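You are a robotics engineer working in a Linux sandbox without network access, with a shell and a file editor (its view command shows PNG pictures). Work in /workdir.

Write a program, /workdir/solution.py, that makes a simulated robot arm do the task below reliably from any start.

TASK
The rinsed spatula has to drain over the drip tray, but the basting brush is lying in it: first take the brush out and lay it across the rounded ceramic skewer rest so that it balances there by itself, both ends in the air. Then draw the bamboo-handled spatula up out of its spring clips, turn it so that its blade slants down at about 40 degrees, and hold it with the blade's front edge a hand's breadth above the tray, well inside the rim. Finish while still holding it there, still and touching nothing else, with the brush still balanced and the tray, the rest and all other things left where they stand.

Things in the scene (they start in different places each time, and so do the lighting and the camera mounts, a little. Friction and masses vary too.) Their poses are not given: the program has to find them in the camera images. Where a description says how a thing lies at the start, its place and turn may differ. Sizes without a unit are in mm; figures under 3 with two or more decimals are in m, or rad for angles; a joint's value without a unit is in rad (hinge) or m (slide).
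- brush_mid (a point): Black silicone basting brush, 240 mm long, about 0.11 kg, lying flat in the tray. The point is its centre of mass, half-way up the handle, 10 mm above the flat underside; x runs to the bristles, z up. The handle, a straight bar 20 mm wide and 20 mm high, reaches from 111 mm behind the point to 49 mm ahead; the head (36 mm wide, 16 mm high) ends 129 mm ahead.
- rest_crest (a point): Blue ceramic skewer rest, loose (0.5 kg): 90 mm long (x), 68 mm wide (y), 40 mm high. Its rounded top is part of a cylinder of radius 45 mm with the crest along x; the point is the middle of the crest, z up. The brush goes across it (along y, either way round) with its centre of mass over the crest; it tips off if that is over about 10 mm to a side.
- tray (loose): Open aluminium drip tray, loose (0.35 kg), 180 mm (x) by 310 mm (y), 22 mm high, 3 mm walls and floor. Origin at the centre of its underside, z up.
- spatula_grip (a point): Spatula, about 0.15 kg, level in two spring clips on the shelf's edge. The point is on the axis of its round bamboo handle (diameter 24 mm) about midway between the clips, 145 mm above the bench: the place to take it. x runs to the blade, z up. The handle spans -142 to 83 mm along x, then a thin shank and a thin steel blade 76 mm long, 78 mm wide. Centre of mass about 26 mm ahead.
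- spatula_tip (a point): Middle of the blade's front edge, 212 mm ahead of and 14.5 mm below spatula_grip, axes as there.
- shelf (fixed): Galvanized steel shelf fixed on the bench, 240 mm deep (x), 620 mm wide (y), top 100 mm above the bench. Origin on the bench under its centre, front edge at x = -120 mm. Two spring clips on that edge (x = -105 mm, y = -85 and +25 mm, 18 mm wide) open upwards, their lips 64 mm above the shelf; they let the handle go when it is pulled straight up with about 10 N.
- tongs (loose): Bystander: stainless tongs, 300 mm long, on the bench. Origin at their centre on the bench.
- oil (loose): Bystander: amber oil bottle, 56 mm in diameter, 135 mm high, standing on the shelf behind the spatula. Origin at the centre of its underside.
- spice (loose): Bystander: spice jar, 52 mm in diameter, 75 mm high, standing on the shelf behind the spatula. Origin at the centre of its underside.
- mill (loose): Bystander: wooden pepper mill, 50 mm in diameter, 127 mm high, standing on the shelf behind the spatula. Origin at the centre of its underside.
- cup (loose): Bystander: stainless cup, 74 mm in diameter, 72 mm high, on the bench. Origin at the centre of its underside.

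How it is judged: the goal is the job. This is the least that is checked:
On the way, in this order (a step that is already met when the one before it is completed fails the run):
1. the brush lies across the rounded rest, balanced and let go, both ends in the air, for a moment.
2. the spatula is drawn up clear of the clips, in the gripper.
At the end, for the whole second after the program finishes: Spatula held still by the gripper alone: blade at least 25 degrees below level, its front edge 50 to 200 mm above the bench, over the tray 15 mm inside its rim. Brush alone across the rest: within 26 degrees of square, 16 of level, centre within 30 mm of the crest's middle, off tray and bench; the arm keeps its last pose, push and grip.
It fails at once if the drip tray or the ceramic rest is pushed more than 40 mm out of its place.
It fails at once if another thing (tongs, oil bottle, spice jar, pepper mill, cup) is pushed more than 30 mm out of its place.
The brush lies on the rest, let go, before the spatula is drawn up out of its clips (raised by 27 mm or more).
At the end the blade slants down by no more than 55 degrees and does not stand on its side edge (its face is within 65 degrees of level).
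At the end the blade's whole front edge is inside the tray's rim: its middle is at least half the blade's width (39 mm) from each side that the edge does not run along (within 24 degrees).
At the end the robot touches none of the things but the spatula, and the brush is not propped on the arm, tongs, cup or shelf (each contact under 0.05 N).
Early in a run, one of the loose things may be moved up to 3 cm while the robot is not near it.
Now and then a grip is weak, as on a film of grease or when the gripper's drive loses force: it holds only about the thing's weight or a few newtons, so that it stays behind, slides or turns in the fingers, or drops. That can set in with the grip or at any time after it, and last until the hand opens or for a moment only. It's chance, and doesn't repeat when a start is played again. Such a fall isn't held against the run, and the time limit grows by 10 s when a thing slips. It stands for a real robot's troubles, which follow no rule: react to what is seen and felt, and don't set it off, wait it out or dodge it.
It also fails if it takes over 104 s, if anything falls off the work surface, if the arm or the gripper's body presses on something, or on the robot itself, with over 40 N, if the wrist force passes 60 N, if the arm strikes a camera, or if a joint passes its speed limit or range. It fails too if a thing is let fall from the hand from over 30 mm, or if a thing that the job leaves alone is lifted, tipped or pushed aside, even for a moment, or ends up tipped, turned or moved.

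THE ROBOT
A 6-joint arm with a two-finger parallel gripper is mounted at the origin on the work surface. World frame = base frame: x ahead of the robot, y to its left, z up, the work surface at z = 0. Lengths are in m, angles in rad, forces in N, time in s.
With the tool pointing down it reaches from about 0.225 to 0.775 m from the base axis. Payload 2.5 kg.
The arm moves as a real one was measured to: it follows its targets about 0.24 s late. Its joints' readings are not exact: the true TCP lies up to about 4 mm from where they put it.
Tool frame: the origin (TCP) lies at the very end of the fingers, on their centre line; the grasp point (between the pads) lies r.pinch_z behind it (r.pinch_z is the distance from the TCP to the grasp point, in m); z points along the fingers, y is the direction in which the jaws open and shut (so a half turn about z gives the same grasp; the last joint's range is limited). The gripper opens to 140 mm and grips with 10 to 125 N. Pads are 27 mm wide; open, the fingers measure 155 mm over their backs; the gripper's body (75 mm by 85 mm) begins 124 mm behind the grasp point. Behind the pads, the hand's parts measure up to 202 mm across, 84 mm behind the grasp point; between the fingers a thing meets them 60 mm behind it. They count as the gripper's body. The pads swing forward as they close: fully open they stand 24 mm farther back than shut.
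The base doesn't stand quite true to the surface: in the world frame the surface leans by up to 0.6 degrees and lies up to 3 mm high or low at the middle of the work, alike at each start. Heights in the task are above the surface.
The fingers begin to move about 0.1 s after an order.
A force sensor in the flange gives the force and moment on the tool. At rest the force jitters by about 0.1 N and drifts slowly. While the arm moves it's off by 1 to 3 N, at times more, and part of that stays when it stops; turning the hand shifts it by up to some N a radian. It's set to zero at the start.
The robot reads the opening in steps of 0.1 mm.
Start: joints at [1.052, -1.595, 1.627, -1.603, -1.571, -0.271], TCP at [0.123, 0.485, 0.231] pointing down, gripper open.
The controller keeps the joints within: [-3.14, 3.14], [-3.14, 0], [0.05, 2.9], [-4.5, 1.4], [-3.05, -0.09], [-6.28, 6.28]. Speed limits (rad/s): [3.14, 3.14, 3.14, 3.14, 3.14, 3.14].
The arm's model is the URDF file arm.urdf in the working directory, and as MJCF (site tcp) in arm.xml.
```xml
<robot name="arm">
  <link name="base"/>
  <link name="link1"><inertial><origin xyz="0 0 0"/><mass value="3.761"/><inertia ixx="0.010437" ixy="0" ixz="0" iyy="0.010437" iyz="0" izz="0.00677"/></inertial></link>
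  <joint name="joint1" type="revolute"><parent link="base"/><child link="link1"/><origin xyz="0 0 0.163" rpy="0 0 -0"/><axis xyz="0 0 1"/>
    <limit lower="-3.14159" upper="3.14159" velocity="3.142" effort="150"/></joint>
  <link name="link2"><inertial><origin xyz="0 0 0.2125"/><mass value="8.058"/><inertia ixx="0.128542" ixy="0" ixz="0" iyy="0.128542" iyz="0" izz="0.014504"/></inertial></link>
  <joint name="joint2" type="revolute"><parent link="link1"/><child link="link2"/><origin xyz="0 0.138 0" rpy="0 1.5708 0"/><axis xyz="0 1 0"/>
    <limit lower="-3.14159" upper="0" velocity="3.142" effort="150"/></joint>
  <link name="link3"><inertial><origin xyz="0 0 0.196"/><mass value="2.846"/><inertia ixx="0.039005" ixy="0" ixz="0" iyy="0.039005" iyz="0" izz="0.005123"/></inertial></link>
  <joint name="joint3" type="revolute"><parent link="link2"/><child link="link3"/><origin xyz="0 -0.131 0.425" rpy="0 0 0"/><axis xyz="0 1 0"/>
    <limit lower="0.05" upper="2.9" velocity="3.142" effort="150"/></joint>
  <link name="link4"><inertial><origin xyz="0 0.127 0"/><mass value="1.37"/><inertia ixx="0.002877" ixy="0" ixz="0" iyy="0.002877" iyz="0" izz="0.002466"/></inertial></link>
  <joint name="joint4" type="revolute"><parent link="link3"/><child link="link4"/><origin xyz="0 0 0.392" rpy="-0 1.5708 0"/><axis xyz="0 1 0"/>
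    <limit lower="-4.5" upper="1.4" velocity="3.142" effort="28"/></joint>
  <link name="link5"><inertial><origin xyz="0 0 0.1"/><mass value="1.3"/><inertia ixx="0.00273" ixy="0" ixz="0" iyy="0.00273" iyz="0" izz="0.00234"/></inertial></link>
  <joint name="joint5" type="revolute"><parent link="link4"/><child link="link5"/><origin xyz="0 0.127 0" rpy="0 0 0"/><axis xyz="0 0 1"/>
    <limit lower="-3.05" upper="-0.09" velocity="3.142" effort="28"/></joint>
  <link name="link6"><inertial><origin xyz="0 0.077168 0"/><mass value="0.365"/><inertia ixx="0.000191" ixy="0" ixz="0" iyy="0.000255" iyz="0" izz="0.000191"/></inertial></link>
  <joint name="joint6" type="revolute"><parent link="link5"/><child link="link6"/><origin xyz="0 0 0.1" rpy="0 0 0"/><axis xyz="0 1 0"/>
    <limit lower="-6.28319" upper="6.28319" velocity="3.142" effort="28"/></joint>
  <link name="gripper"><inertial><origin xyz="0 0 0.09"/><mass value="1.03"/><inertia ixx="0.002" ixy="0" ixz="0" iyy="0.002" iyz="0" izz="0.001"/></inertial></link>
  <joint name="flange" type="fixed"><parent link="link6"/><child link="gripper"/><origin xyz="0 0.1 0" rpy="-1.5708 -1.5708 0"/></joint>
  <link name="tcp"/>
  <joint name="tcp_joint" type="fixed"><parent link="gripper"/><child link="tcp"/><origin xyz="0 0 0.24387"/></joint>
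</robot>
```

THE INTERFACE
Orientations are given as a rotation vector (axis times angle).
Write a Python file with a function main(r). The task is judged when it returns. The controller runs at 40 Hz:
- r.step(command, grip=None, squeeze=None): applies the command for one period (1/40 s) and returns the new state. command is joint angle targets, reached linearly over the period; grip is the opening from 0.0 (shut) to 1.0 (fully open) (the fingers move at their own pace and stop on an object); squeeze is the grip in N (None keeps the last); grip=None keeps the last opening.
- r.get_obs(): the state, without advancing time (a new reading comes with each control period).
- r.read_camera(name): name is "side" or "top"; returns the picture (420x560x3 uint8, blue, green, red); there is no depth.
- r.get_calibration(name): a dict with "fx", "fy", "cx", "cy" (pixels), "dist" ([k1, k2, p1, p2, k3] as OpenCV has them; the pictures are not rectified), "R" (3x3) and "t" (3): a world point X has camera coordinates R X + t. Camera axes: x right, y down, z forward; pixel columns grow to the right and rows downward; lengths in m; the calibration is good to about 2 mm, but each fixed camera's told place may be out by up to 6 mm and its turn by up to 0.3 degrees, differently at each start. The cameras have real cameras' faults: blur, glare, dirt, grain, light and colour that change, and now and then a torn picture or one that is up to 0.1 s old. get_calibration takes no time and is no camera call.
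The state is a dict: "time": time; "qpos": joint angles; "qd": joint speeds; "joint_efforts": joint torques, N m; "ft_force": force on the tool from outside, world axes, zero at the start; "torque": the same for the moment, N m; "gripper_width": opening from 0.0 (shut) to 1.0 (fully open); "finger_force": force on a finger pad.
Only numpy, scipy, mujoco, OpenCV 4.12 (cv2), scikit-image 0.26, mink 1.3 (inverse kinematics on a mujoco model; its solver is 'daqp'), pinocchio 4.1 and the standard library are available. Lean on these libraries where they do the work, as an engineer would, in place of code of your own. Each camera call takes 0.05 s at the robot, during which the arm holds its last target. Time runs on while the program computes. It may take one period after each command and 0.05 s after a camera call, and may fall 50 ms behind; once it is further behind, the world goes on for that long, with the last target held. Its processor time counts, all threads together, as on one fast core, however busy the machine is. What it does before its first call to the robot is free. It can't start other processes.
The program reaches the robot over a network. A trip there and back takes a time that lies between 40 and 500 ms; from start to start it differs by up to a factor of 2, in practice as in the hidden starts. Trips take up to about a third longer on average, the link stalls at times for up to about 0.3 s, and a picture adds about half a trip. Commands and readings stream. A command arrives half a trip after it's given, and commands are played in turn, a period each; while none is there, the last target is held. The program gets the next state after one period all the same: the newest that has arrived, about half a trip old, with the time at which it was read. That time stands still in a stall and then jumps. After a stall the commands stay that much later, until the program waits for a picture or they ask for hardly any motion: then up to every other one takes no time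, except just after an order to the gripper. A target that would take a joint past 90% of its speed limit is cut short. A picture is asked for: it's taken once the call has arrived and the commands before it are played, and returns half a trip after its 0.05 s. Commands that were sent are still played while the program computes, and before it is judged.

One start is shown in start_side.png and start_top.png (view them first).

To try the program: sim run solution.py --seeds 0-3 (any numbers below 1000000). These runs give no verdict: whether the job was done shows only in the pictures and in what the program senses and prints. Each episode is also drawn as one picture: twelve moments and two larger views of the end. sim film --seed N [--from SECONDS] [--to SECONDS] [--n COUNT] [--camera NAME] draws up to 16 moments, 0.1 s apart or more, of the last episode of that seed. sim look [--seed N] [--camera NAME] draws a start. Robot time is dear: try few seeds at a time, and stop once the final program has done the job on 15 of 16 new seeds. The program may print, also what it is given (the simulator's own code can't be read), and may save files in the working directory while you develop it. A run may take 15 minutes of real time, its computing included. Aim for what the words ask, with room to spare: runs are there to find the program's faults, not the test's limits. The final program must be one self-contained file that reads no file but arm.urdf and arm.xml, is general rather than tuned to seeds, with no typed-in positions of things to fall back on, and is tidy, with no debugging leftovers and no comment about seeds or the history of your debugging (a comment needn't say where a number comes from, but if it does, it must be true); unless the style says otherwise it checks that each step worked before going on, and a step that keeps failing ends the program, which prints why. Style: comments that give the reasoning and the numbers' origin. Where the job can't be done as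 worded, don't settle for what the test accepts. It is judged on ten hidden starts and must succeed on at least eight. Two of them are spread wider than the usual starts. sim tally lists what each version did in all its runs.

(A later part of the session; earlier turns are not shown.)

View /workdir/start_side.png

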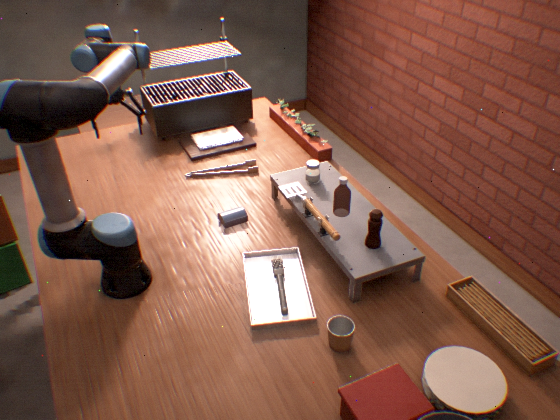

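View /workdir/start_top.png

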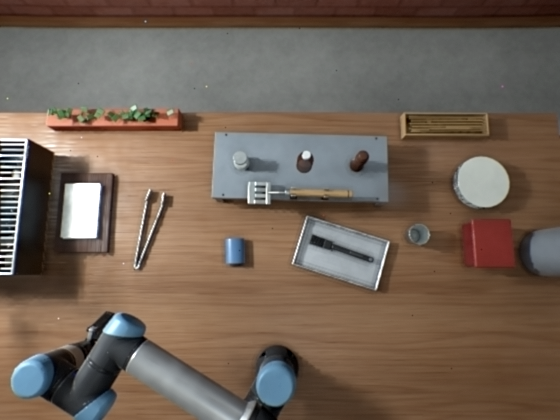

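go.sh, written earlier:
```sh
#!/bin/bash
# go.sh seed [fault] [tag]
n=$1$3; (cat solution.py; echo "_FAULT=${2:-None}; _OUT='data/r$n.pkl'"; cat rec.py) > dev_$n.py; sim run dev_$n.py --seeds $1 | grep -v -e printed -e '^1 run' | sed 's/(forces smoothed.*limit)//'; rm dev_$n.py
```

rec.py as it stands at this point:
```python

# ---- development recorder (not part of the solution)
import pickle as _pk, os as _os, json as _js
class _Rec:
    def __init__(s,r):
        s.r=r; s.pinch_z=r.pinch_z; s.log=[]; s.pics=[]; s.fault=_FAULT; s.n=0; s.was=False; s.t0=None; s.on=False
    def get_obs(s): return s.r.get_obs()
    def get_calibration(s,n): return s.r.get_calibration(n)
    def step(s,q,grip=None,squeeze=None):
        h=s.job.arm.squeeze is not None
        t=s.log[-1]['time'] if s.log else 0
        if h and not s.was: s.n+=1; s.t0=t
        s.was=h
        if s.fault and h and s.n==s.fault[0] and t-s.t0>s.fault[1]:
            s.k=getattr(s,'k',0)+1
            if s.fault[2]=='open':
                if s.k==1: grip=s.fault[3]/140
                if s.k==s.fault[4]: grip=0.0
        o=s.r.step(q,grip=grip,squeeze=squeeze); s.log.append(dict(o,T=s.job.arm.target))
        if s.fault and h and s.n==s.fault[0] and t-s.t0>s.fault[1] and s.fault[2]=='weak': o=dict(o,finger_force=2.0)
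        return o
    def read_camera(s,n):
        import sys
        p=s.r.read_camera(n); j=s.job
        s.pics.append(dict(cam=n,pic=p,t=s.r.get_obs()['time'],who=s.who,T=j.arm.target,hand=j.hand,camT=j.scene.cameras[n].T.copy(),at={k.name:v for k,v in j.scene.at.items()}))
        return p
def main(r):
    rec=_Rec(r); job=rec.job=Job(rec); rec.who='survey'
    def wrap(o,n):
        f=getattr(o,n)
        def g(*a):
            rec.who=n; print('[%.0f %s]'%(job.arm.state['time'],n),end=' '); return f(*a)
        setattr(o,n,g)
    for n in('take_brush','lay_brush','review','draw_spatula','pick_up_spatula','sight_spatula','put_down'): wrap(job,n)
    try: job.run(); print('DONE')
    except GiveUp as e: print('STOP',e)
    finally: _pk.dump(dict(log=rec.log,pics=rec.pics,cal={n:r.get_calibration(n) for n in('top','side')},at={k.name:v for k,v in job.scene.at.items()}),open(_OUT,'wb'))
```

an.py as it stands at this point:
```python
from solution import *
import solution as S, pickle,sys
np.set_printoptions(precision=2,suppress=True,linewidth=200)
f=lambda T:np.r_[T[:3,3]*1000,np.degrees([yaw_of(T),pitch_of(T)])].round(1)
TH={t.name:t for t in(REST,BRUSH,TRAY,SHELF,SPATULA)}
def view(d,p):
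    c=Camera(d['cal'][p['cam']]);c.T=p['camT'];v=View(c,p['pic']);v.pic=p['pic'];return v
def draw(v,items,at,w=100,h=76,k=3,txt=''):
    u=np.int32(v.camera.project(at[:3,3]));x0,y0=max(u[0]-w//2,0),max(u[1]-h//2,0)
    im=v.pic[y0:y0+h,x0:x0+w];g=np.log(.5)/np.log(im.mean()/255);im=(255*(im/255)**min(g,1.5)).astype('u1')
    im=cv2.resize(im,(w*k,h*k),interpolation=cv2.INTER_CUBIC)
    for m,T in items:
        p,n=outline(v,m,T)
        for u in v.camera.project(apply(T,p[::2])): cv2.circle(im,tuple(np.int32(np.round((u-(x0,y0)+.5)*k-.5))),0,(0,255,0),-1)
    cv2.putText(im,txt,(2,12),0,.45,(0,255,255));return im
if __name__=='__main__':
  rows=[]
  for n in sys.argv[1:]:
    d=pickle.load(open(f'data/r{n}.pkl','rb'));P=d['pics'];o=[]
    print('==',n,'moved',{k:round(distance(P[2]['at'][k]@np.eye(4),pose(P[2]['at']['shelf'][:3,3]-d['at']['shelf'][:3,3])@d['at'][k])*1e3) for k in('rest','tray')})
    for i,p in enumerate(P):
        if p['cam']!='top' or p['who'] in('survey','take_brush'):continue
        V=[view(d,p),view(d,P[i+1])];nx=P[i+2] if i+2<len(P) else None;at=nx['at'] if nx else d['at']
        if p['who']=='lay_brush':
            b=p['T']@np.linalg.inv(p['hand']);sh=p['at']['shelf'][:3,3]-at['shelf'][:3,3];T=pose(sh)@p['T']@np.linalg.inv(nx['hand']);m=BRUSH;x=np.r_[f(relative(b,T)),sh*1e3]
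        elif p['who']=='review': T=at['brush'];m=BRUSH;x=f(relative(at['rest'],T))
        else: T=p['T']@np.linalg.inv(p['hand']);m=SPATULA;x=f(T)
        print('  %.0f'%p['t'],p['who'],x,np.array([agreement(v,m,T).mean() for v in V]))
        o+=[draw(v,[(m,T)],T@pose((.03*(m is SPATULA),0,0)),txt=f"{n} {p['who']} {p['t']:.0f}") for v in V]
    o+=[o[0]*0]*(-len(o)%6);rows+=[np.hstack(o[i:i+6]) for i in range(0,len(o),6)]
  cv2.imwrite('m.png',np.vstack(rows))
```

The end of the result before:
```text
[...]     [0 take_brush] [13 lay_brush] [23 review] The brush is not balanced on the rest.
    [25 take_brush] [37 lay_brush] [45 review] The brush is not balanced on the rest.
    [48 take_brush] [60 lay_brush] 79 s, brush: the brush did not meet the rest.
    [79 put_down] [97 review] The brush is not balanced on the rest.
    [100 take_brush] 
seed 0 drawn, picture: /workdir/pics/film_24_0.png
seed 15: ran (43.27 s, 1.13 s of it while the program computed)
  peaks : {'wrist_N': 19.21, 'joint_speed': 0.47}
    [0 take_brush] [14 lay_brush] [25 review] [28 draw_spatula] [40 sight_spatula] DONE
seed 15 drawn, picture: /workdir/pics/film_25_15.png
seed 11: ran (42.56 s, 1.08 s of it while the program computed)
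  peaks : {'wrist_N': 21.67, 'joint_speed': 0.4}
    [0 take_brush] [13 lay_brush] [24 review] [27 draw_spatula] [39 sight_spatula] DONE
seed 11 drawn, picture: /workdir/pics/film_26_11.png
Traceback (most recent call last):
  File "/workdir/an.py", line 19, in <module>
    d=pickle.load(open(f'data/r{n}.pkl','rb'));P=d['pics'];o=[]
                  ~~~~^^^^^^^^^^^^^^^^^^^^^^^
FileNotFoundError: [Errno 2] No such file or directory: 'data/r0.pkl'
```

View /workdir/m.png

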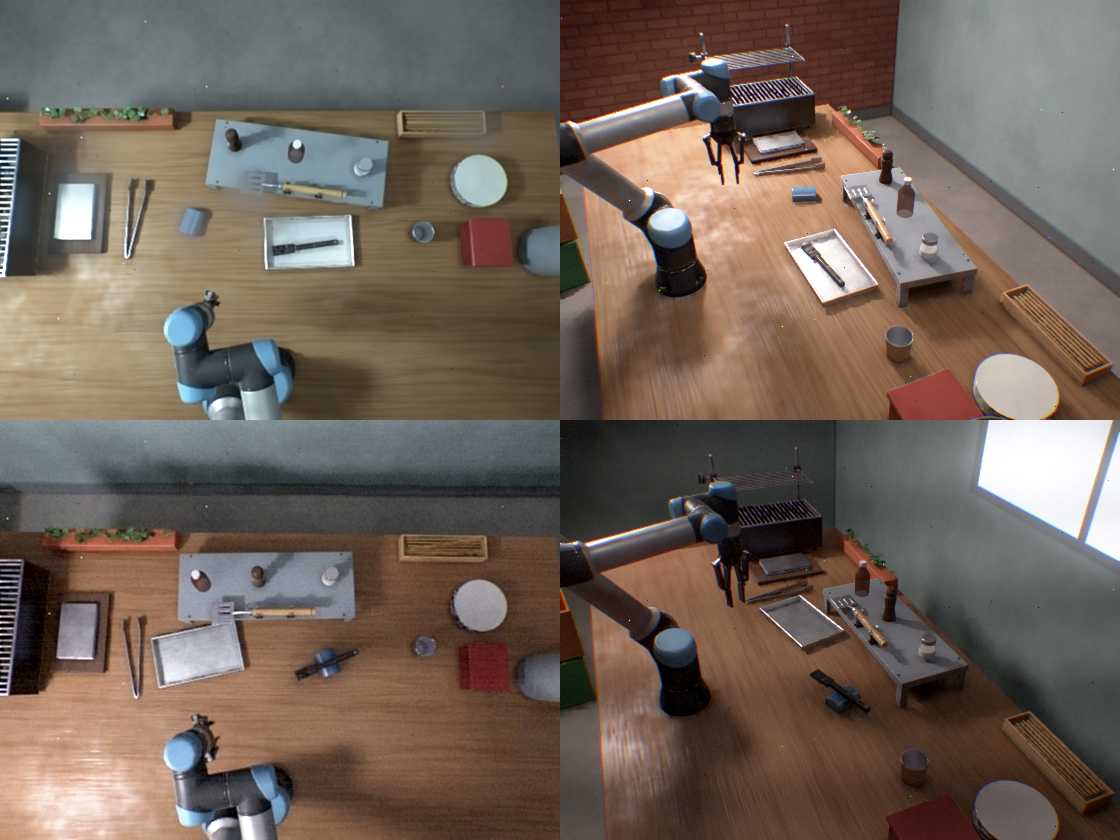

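```bash
cd /workdir; python3 an.py 15 11; rm -f pics/part*; sim film --seed 0 --from 16.5 --to 25 --n 2 --camera top;sim film --seed 0 --from 16.5 --to 25 --n 2 --camera side; sim film --seed 0 --from 39 --to 47.5 --n 2 --camera top; sim film --seed 0 --from 39 --to 47.5 --n 2 --camera side; python3 - <<'E'
import cv2,glob,numpy as np,os
C=[]
for i,f in enumerate(sorted(glob.glob('pics/part*'),key=os.path.getmtime)):
    a=cv2.imread(f);x,y=((147,185),(195,150))[i%2]
    C+=[cv2.resize(a[y:y+90,j*600+x:j*600+x+120],None,fx=3.75,fy=3.75,interpolation=cv2.INTER_CUBIC) for j in (0,1)]
cv2.imwrite('m.png',np.vstack([cv2.imread('m.png'),np.hstack(C[:4]),np.hstack(C[4:])]))
E
```

View /workdir/m.png

View /workdir/pics/film_24_0.png

```text
== 15 moved {'rest': 0, 'tray': 0}
  17 lay_brush [ 2.8   1.    0.6   0.   -0.   -1.14 -0.17  0.  ] [0.84 0.27]
  28 review [-0.4  0.8 10.1 90.6  2.3] [0.81 0.63]
  40 sight_spatula [471.6  31.1 257.4  78.2  40. ] [ 0.59 -0.05]
== 11 moved {'rest': 0, 'tray': 0}
  17 lay_brush [ 0.6   4.1   2.3   0.   -0.   -4.63  0.69  0.  ] [0.67 0.45]
  27 review [-0.3  0.5 10.5 89.6  8. ] [0.57 0.2 ]
  40 sight_spatula [450.4 111.4 257.4  81.1  40. ] [0.25 0.06]
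picture: /workdir/pics/part_0_0.png
picture: /workdir/pics/part_1_0.png
picture: /workdir/pics/part_2_0.png
picture: /workdir/pics/part_3_0.png
```

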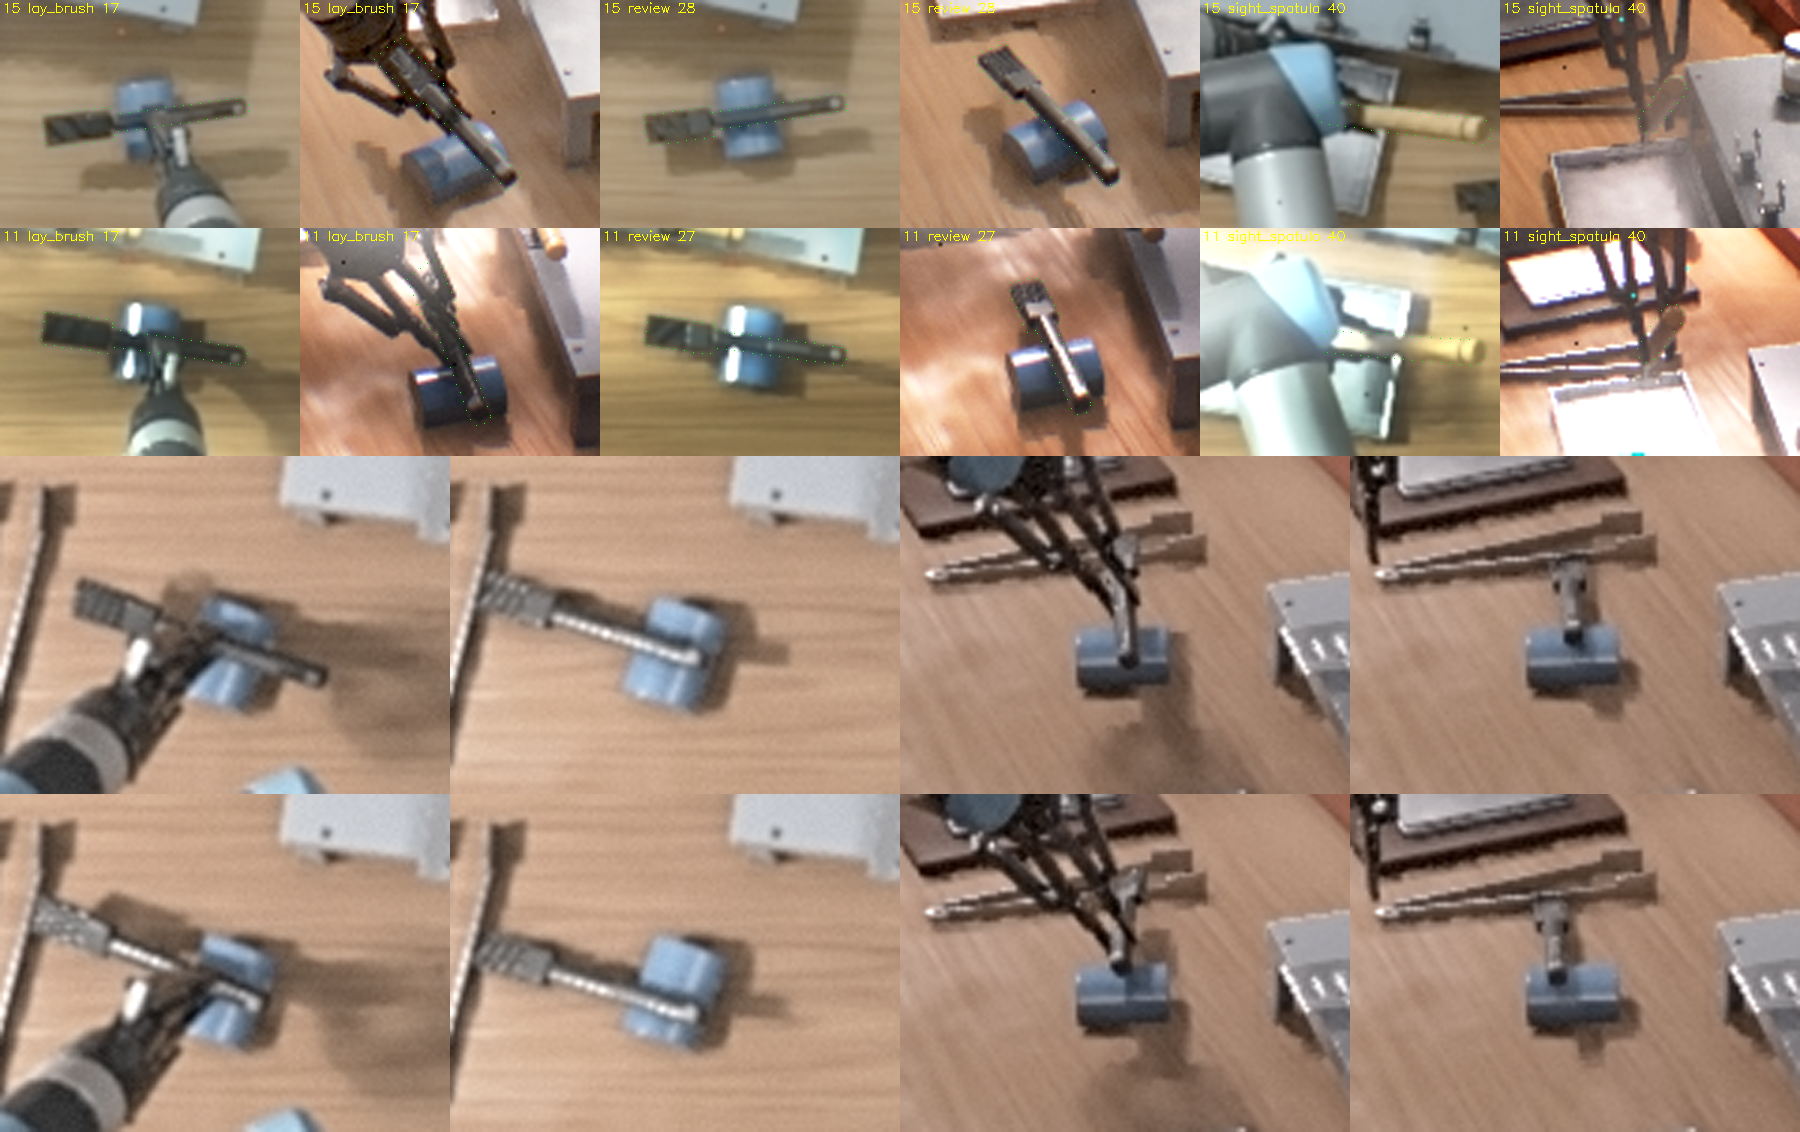

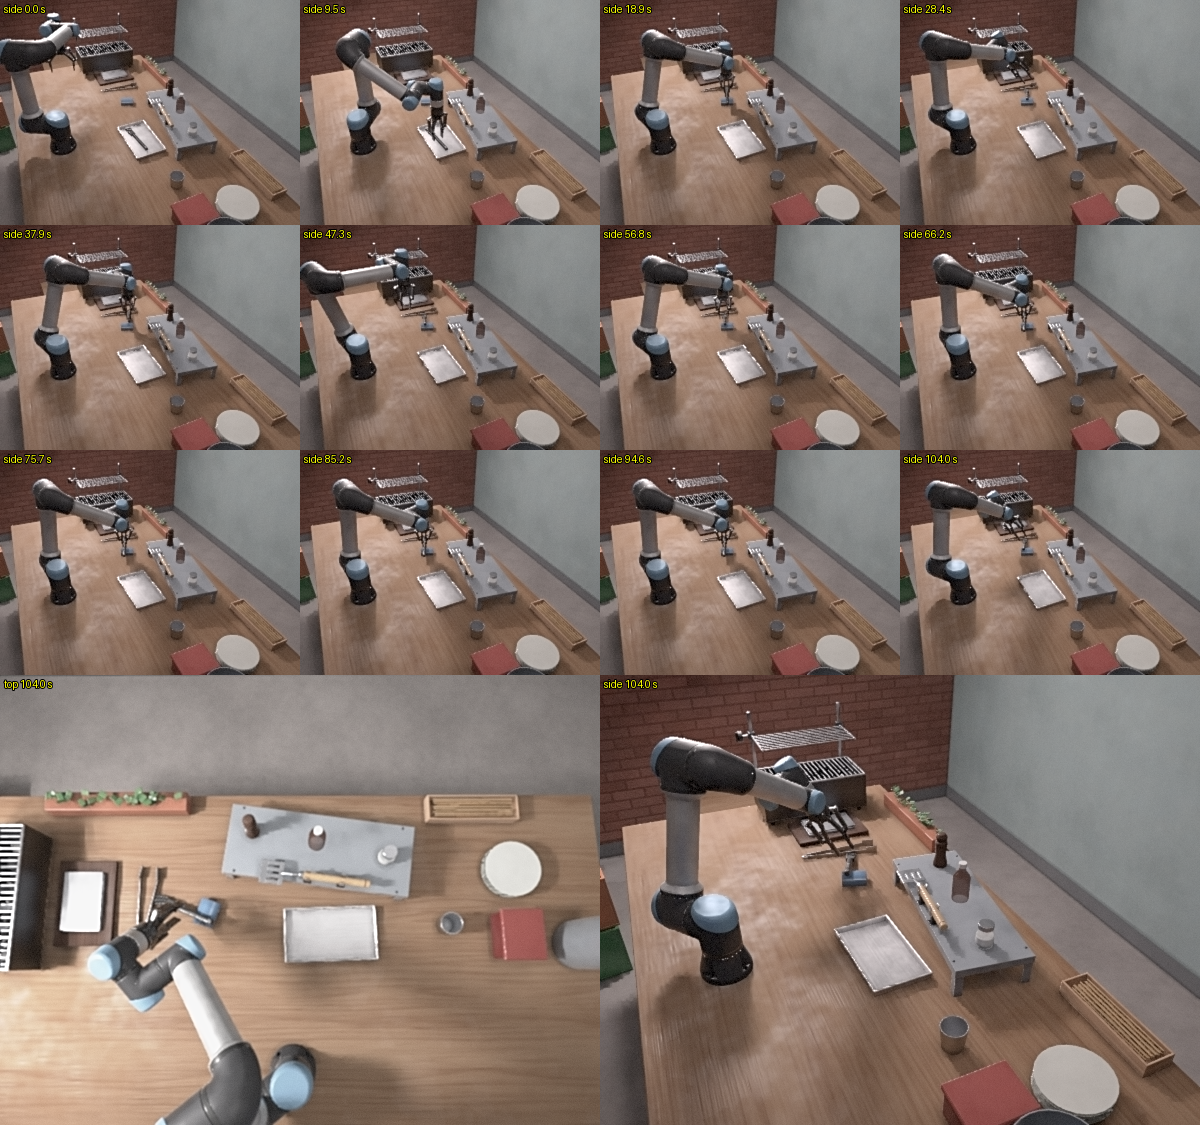

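```bash
cd /workdir; python3 - <<'E'
s=open('rec.py').read()
s=s.replace("        o=s.r.step(","        if t>_TMAX: raise GiveUp('dev time')\n        o=s.r.step(")
open('rec.py','w').write(s)
s=open('go.sh').read().replace('echo "_FAULT','echo "_TMAX=${TMAX:-100}; _FAULT');open('go.sh','w').write(s)
E
TMAX=28 ./go.sh 0; for s in 4 9 13; do TMAX=50 ./go.sh $s; done; python3 an.py 0 4 9 13
```

View /workdir/m.png

```text
seed 0: ran (29.67 s, 1.08 s of it while the program computed)
  peaks : {'wrist_N': 15.26, 'joint_speed': 0.84}
    [0 take_brush] [13 lay_brush] [23 review] The brush is not balanced on the rest.
    [25 take_brush] STOP dev time
seed 0 drawn, picture: /workdir/pics/film_27_0.png
seed 4: ran (51.67 s, 1.41 s of it while the program computed)
  peaks : {'wrist_N': 25.78, 'joint_speed': 0.71}
    [0 take_brush] [16 lay_brush] [27 review] The brush is not balanced on the rest.
    [30 take_brush] [45 lay_brush] STOP dev time
seed 4 drawn, picture: /workdir/pics/film_28_4.png
seed 9: ran (41.14 s, 1.04 s of it while the program computed)
  peaks : {'wrist_N': 19.95, 'joint_speed': 0.4}
    [0 take_brush] [12 lay_brush] [23 review] [25 draw_spatula] [38 sight_spatula] DONE
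seed 9 drawn, picture: /workdir/pics/film_29_9.png
seed 13: ran (52.83 s, 1.98 s of it while the program computed)
  peaks : {'wrist_N': 21.59, 'joint_speed': 0.77}
    [0 take_brush] [14 lay_brush] [25 review] The brush is not balanced on the rest.
    [27 take_brush] [40 lay_brush] [48 review] The brush is not balanced on the rest.
    [50 take_brush] STOP dev time
seed 13 drawn, picture: /workdir/pics/film_30_13.png
== 0 moved {'rest': 0, 'tray': 0}
  16 lay_brush [-3.1  -3.   -1.7   0.   -0.    3.28 -1.07  0.  ] [0.51 0.18]
  25 review [ 13.1  16.9  12.  -90.1  -3.4] [0.52 0.52]
== 4 moved {'rest': 0, 'tray': 0}
  19 lay_brush [-3.    0.7   0.4   0.   -0.   -0.79  0.06  0.  ] [0.7  0.11]
  30 review [ -2.7 -30.7 -23.9  90.4  -5.7] [0.52 0.43]
Traceback (most recent call last):
  File "/workdir/an.py", line 25, in <module>
    b=p['T']@np.linalg.inv(p['hand']);sh=p['at']['shelf'][:3,3]-at['shelf'][:3,3];T=pose(sh)@p['T']@np.linalg.inv(nx['hand']);m=BRUSH;x=np.r_[f(relative(b,T)),sh*1e3]
                                                                                                                  ~~^^^^^^^^
TypeError: 'NoneType' object is not subscriptable
```

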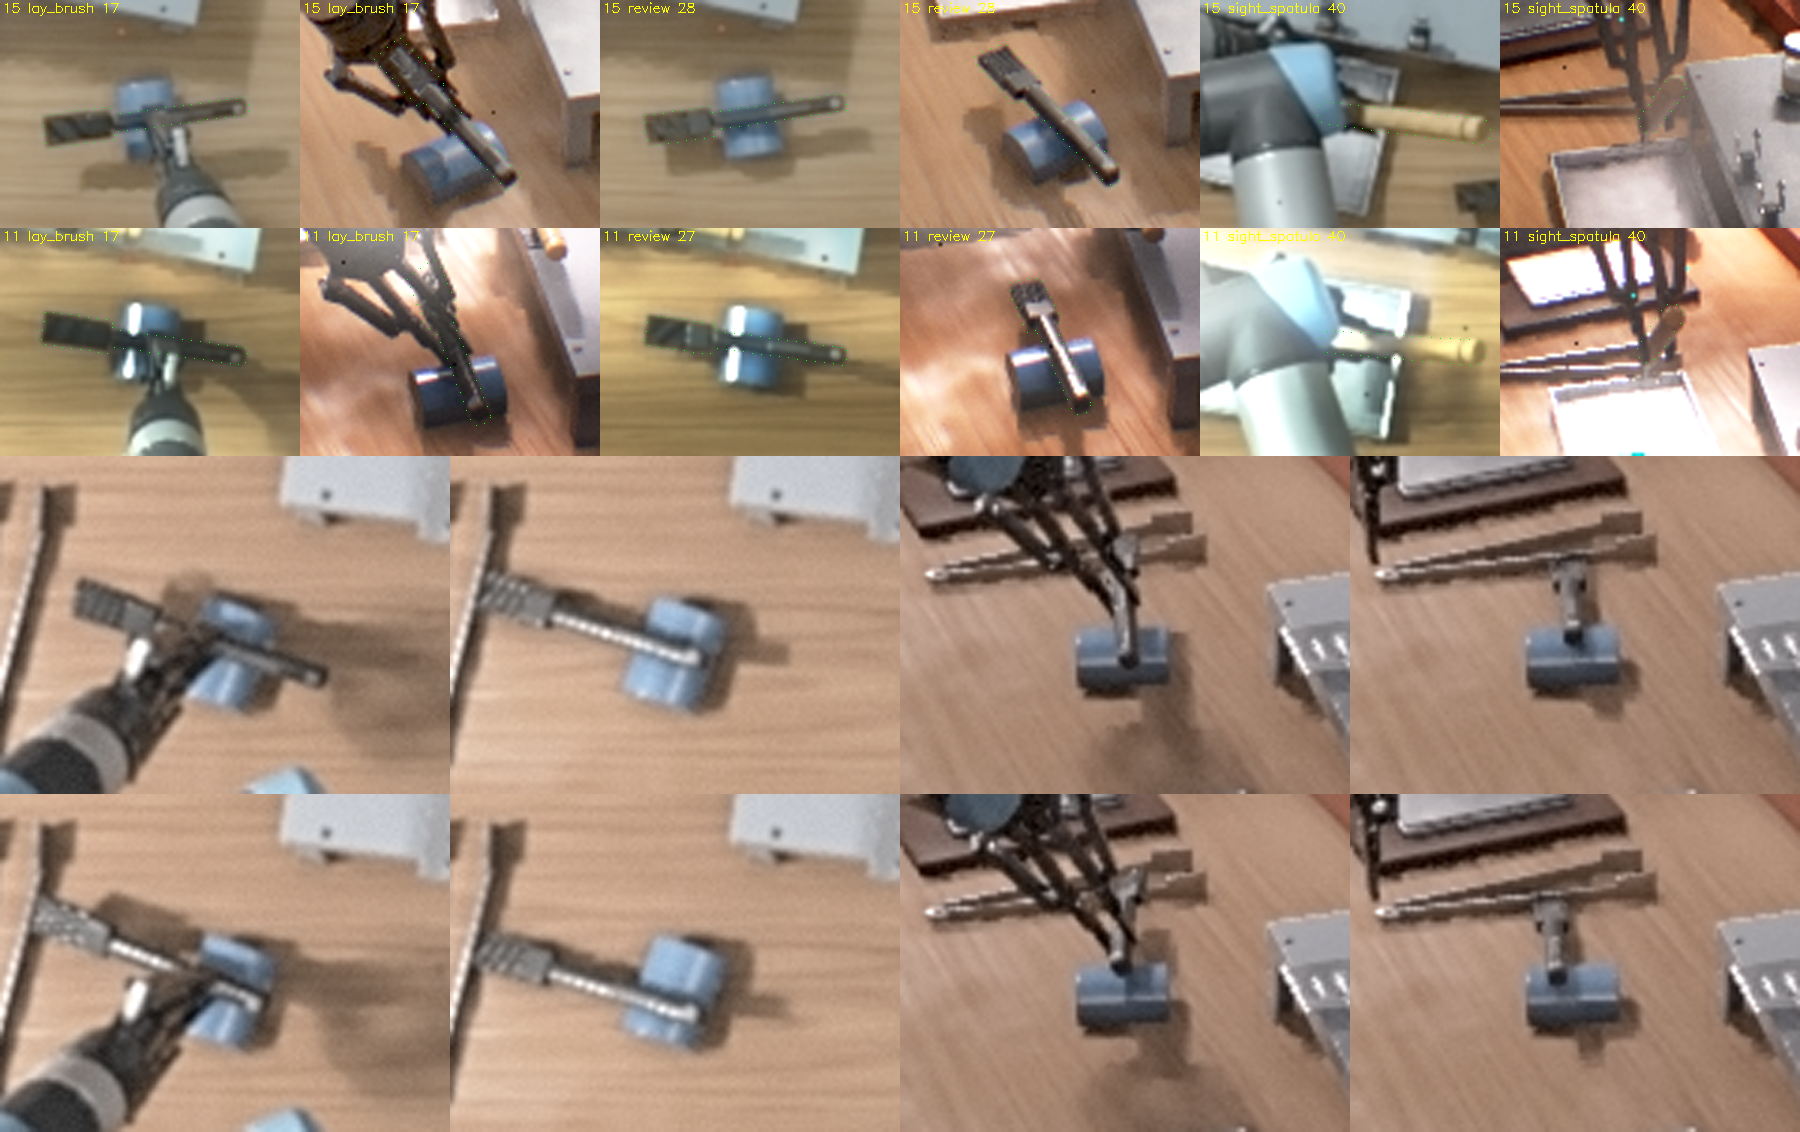

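```bash
cd /workdir; sed -i "s/np.linalg.inv(nx\['hand'\])/np.linalg.inv((nx or p)['hand'])/; s/draw(v,\[(m,T)\]/draw(v,[(m,T),(REST,p['at']['rest'])]/; s/,0,(0,255,0),-1)/,1,(0,255,0),-1)/" an.py; python3 an.py 0 4 9 13
```

View /workdir/m.png

```text
== 0 moved {'rest': 0, 'tray': 0}
  16 lay_brush [-3.1  -3.   -1.7   0.   -0.    3.28 -1.07  0.  ] [0.51 0.18]
  25 review [ 13.1  16.9  12.  -90.1  -3.4] [0.52 0.52]
== 4 moved {'rest': 0, 'tray': 0}
  19 lay_brush [-3.    0.7   0.4   0.   -0.   -0.79  0.06  0.  ] [0.7  0.11]
  30 review [ -2.7 -30.7 -23.9  90.4  -5.7] [0.52 0.43]
  47 lay_brush [-0.   -0.8  -0.5   0.   -0.    0.91 -0.07  0.  ] [0.11 0.02]
== 9 moved {'rest': 0, 'tray': 0}
  16 lay_brush [-2.3  -0.9  -0.5   0.   -0.    0.96 -0.24  0.  ] [0.61 0.34]
  26 review [-1.7  1.  10.9 89.5  6.9] [0.74 0.25]
  39 sight_spatula [466.8  67.3 257.4  84.7  40. ] [0.69 0.02]
== 13 moved {'rest': 0, 'tray': 0}
  18 lay_brush [-4.8  -4.5  -2.6   0.   -0.    4.85  1.88  0.  ] [0.63 0.5 ]
  27 review [-11.3  46.7   6.5  86.   13.7] [0.54 0.77]
  42 lay_brush [-0.3  -2.6  -1.5   0.   -0.    2.84  1.1   0.  ] [0.58 0.35]
  50 review [-13.   55.6   3.2  86.   13.7] [0.57 0.81]
```

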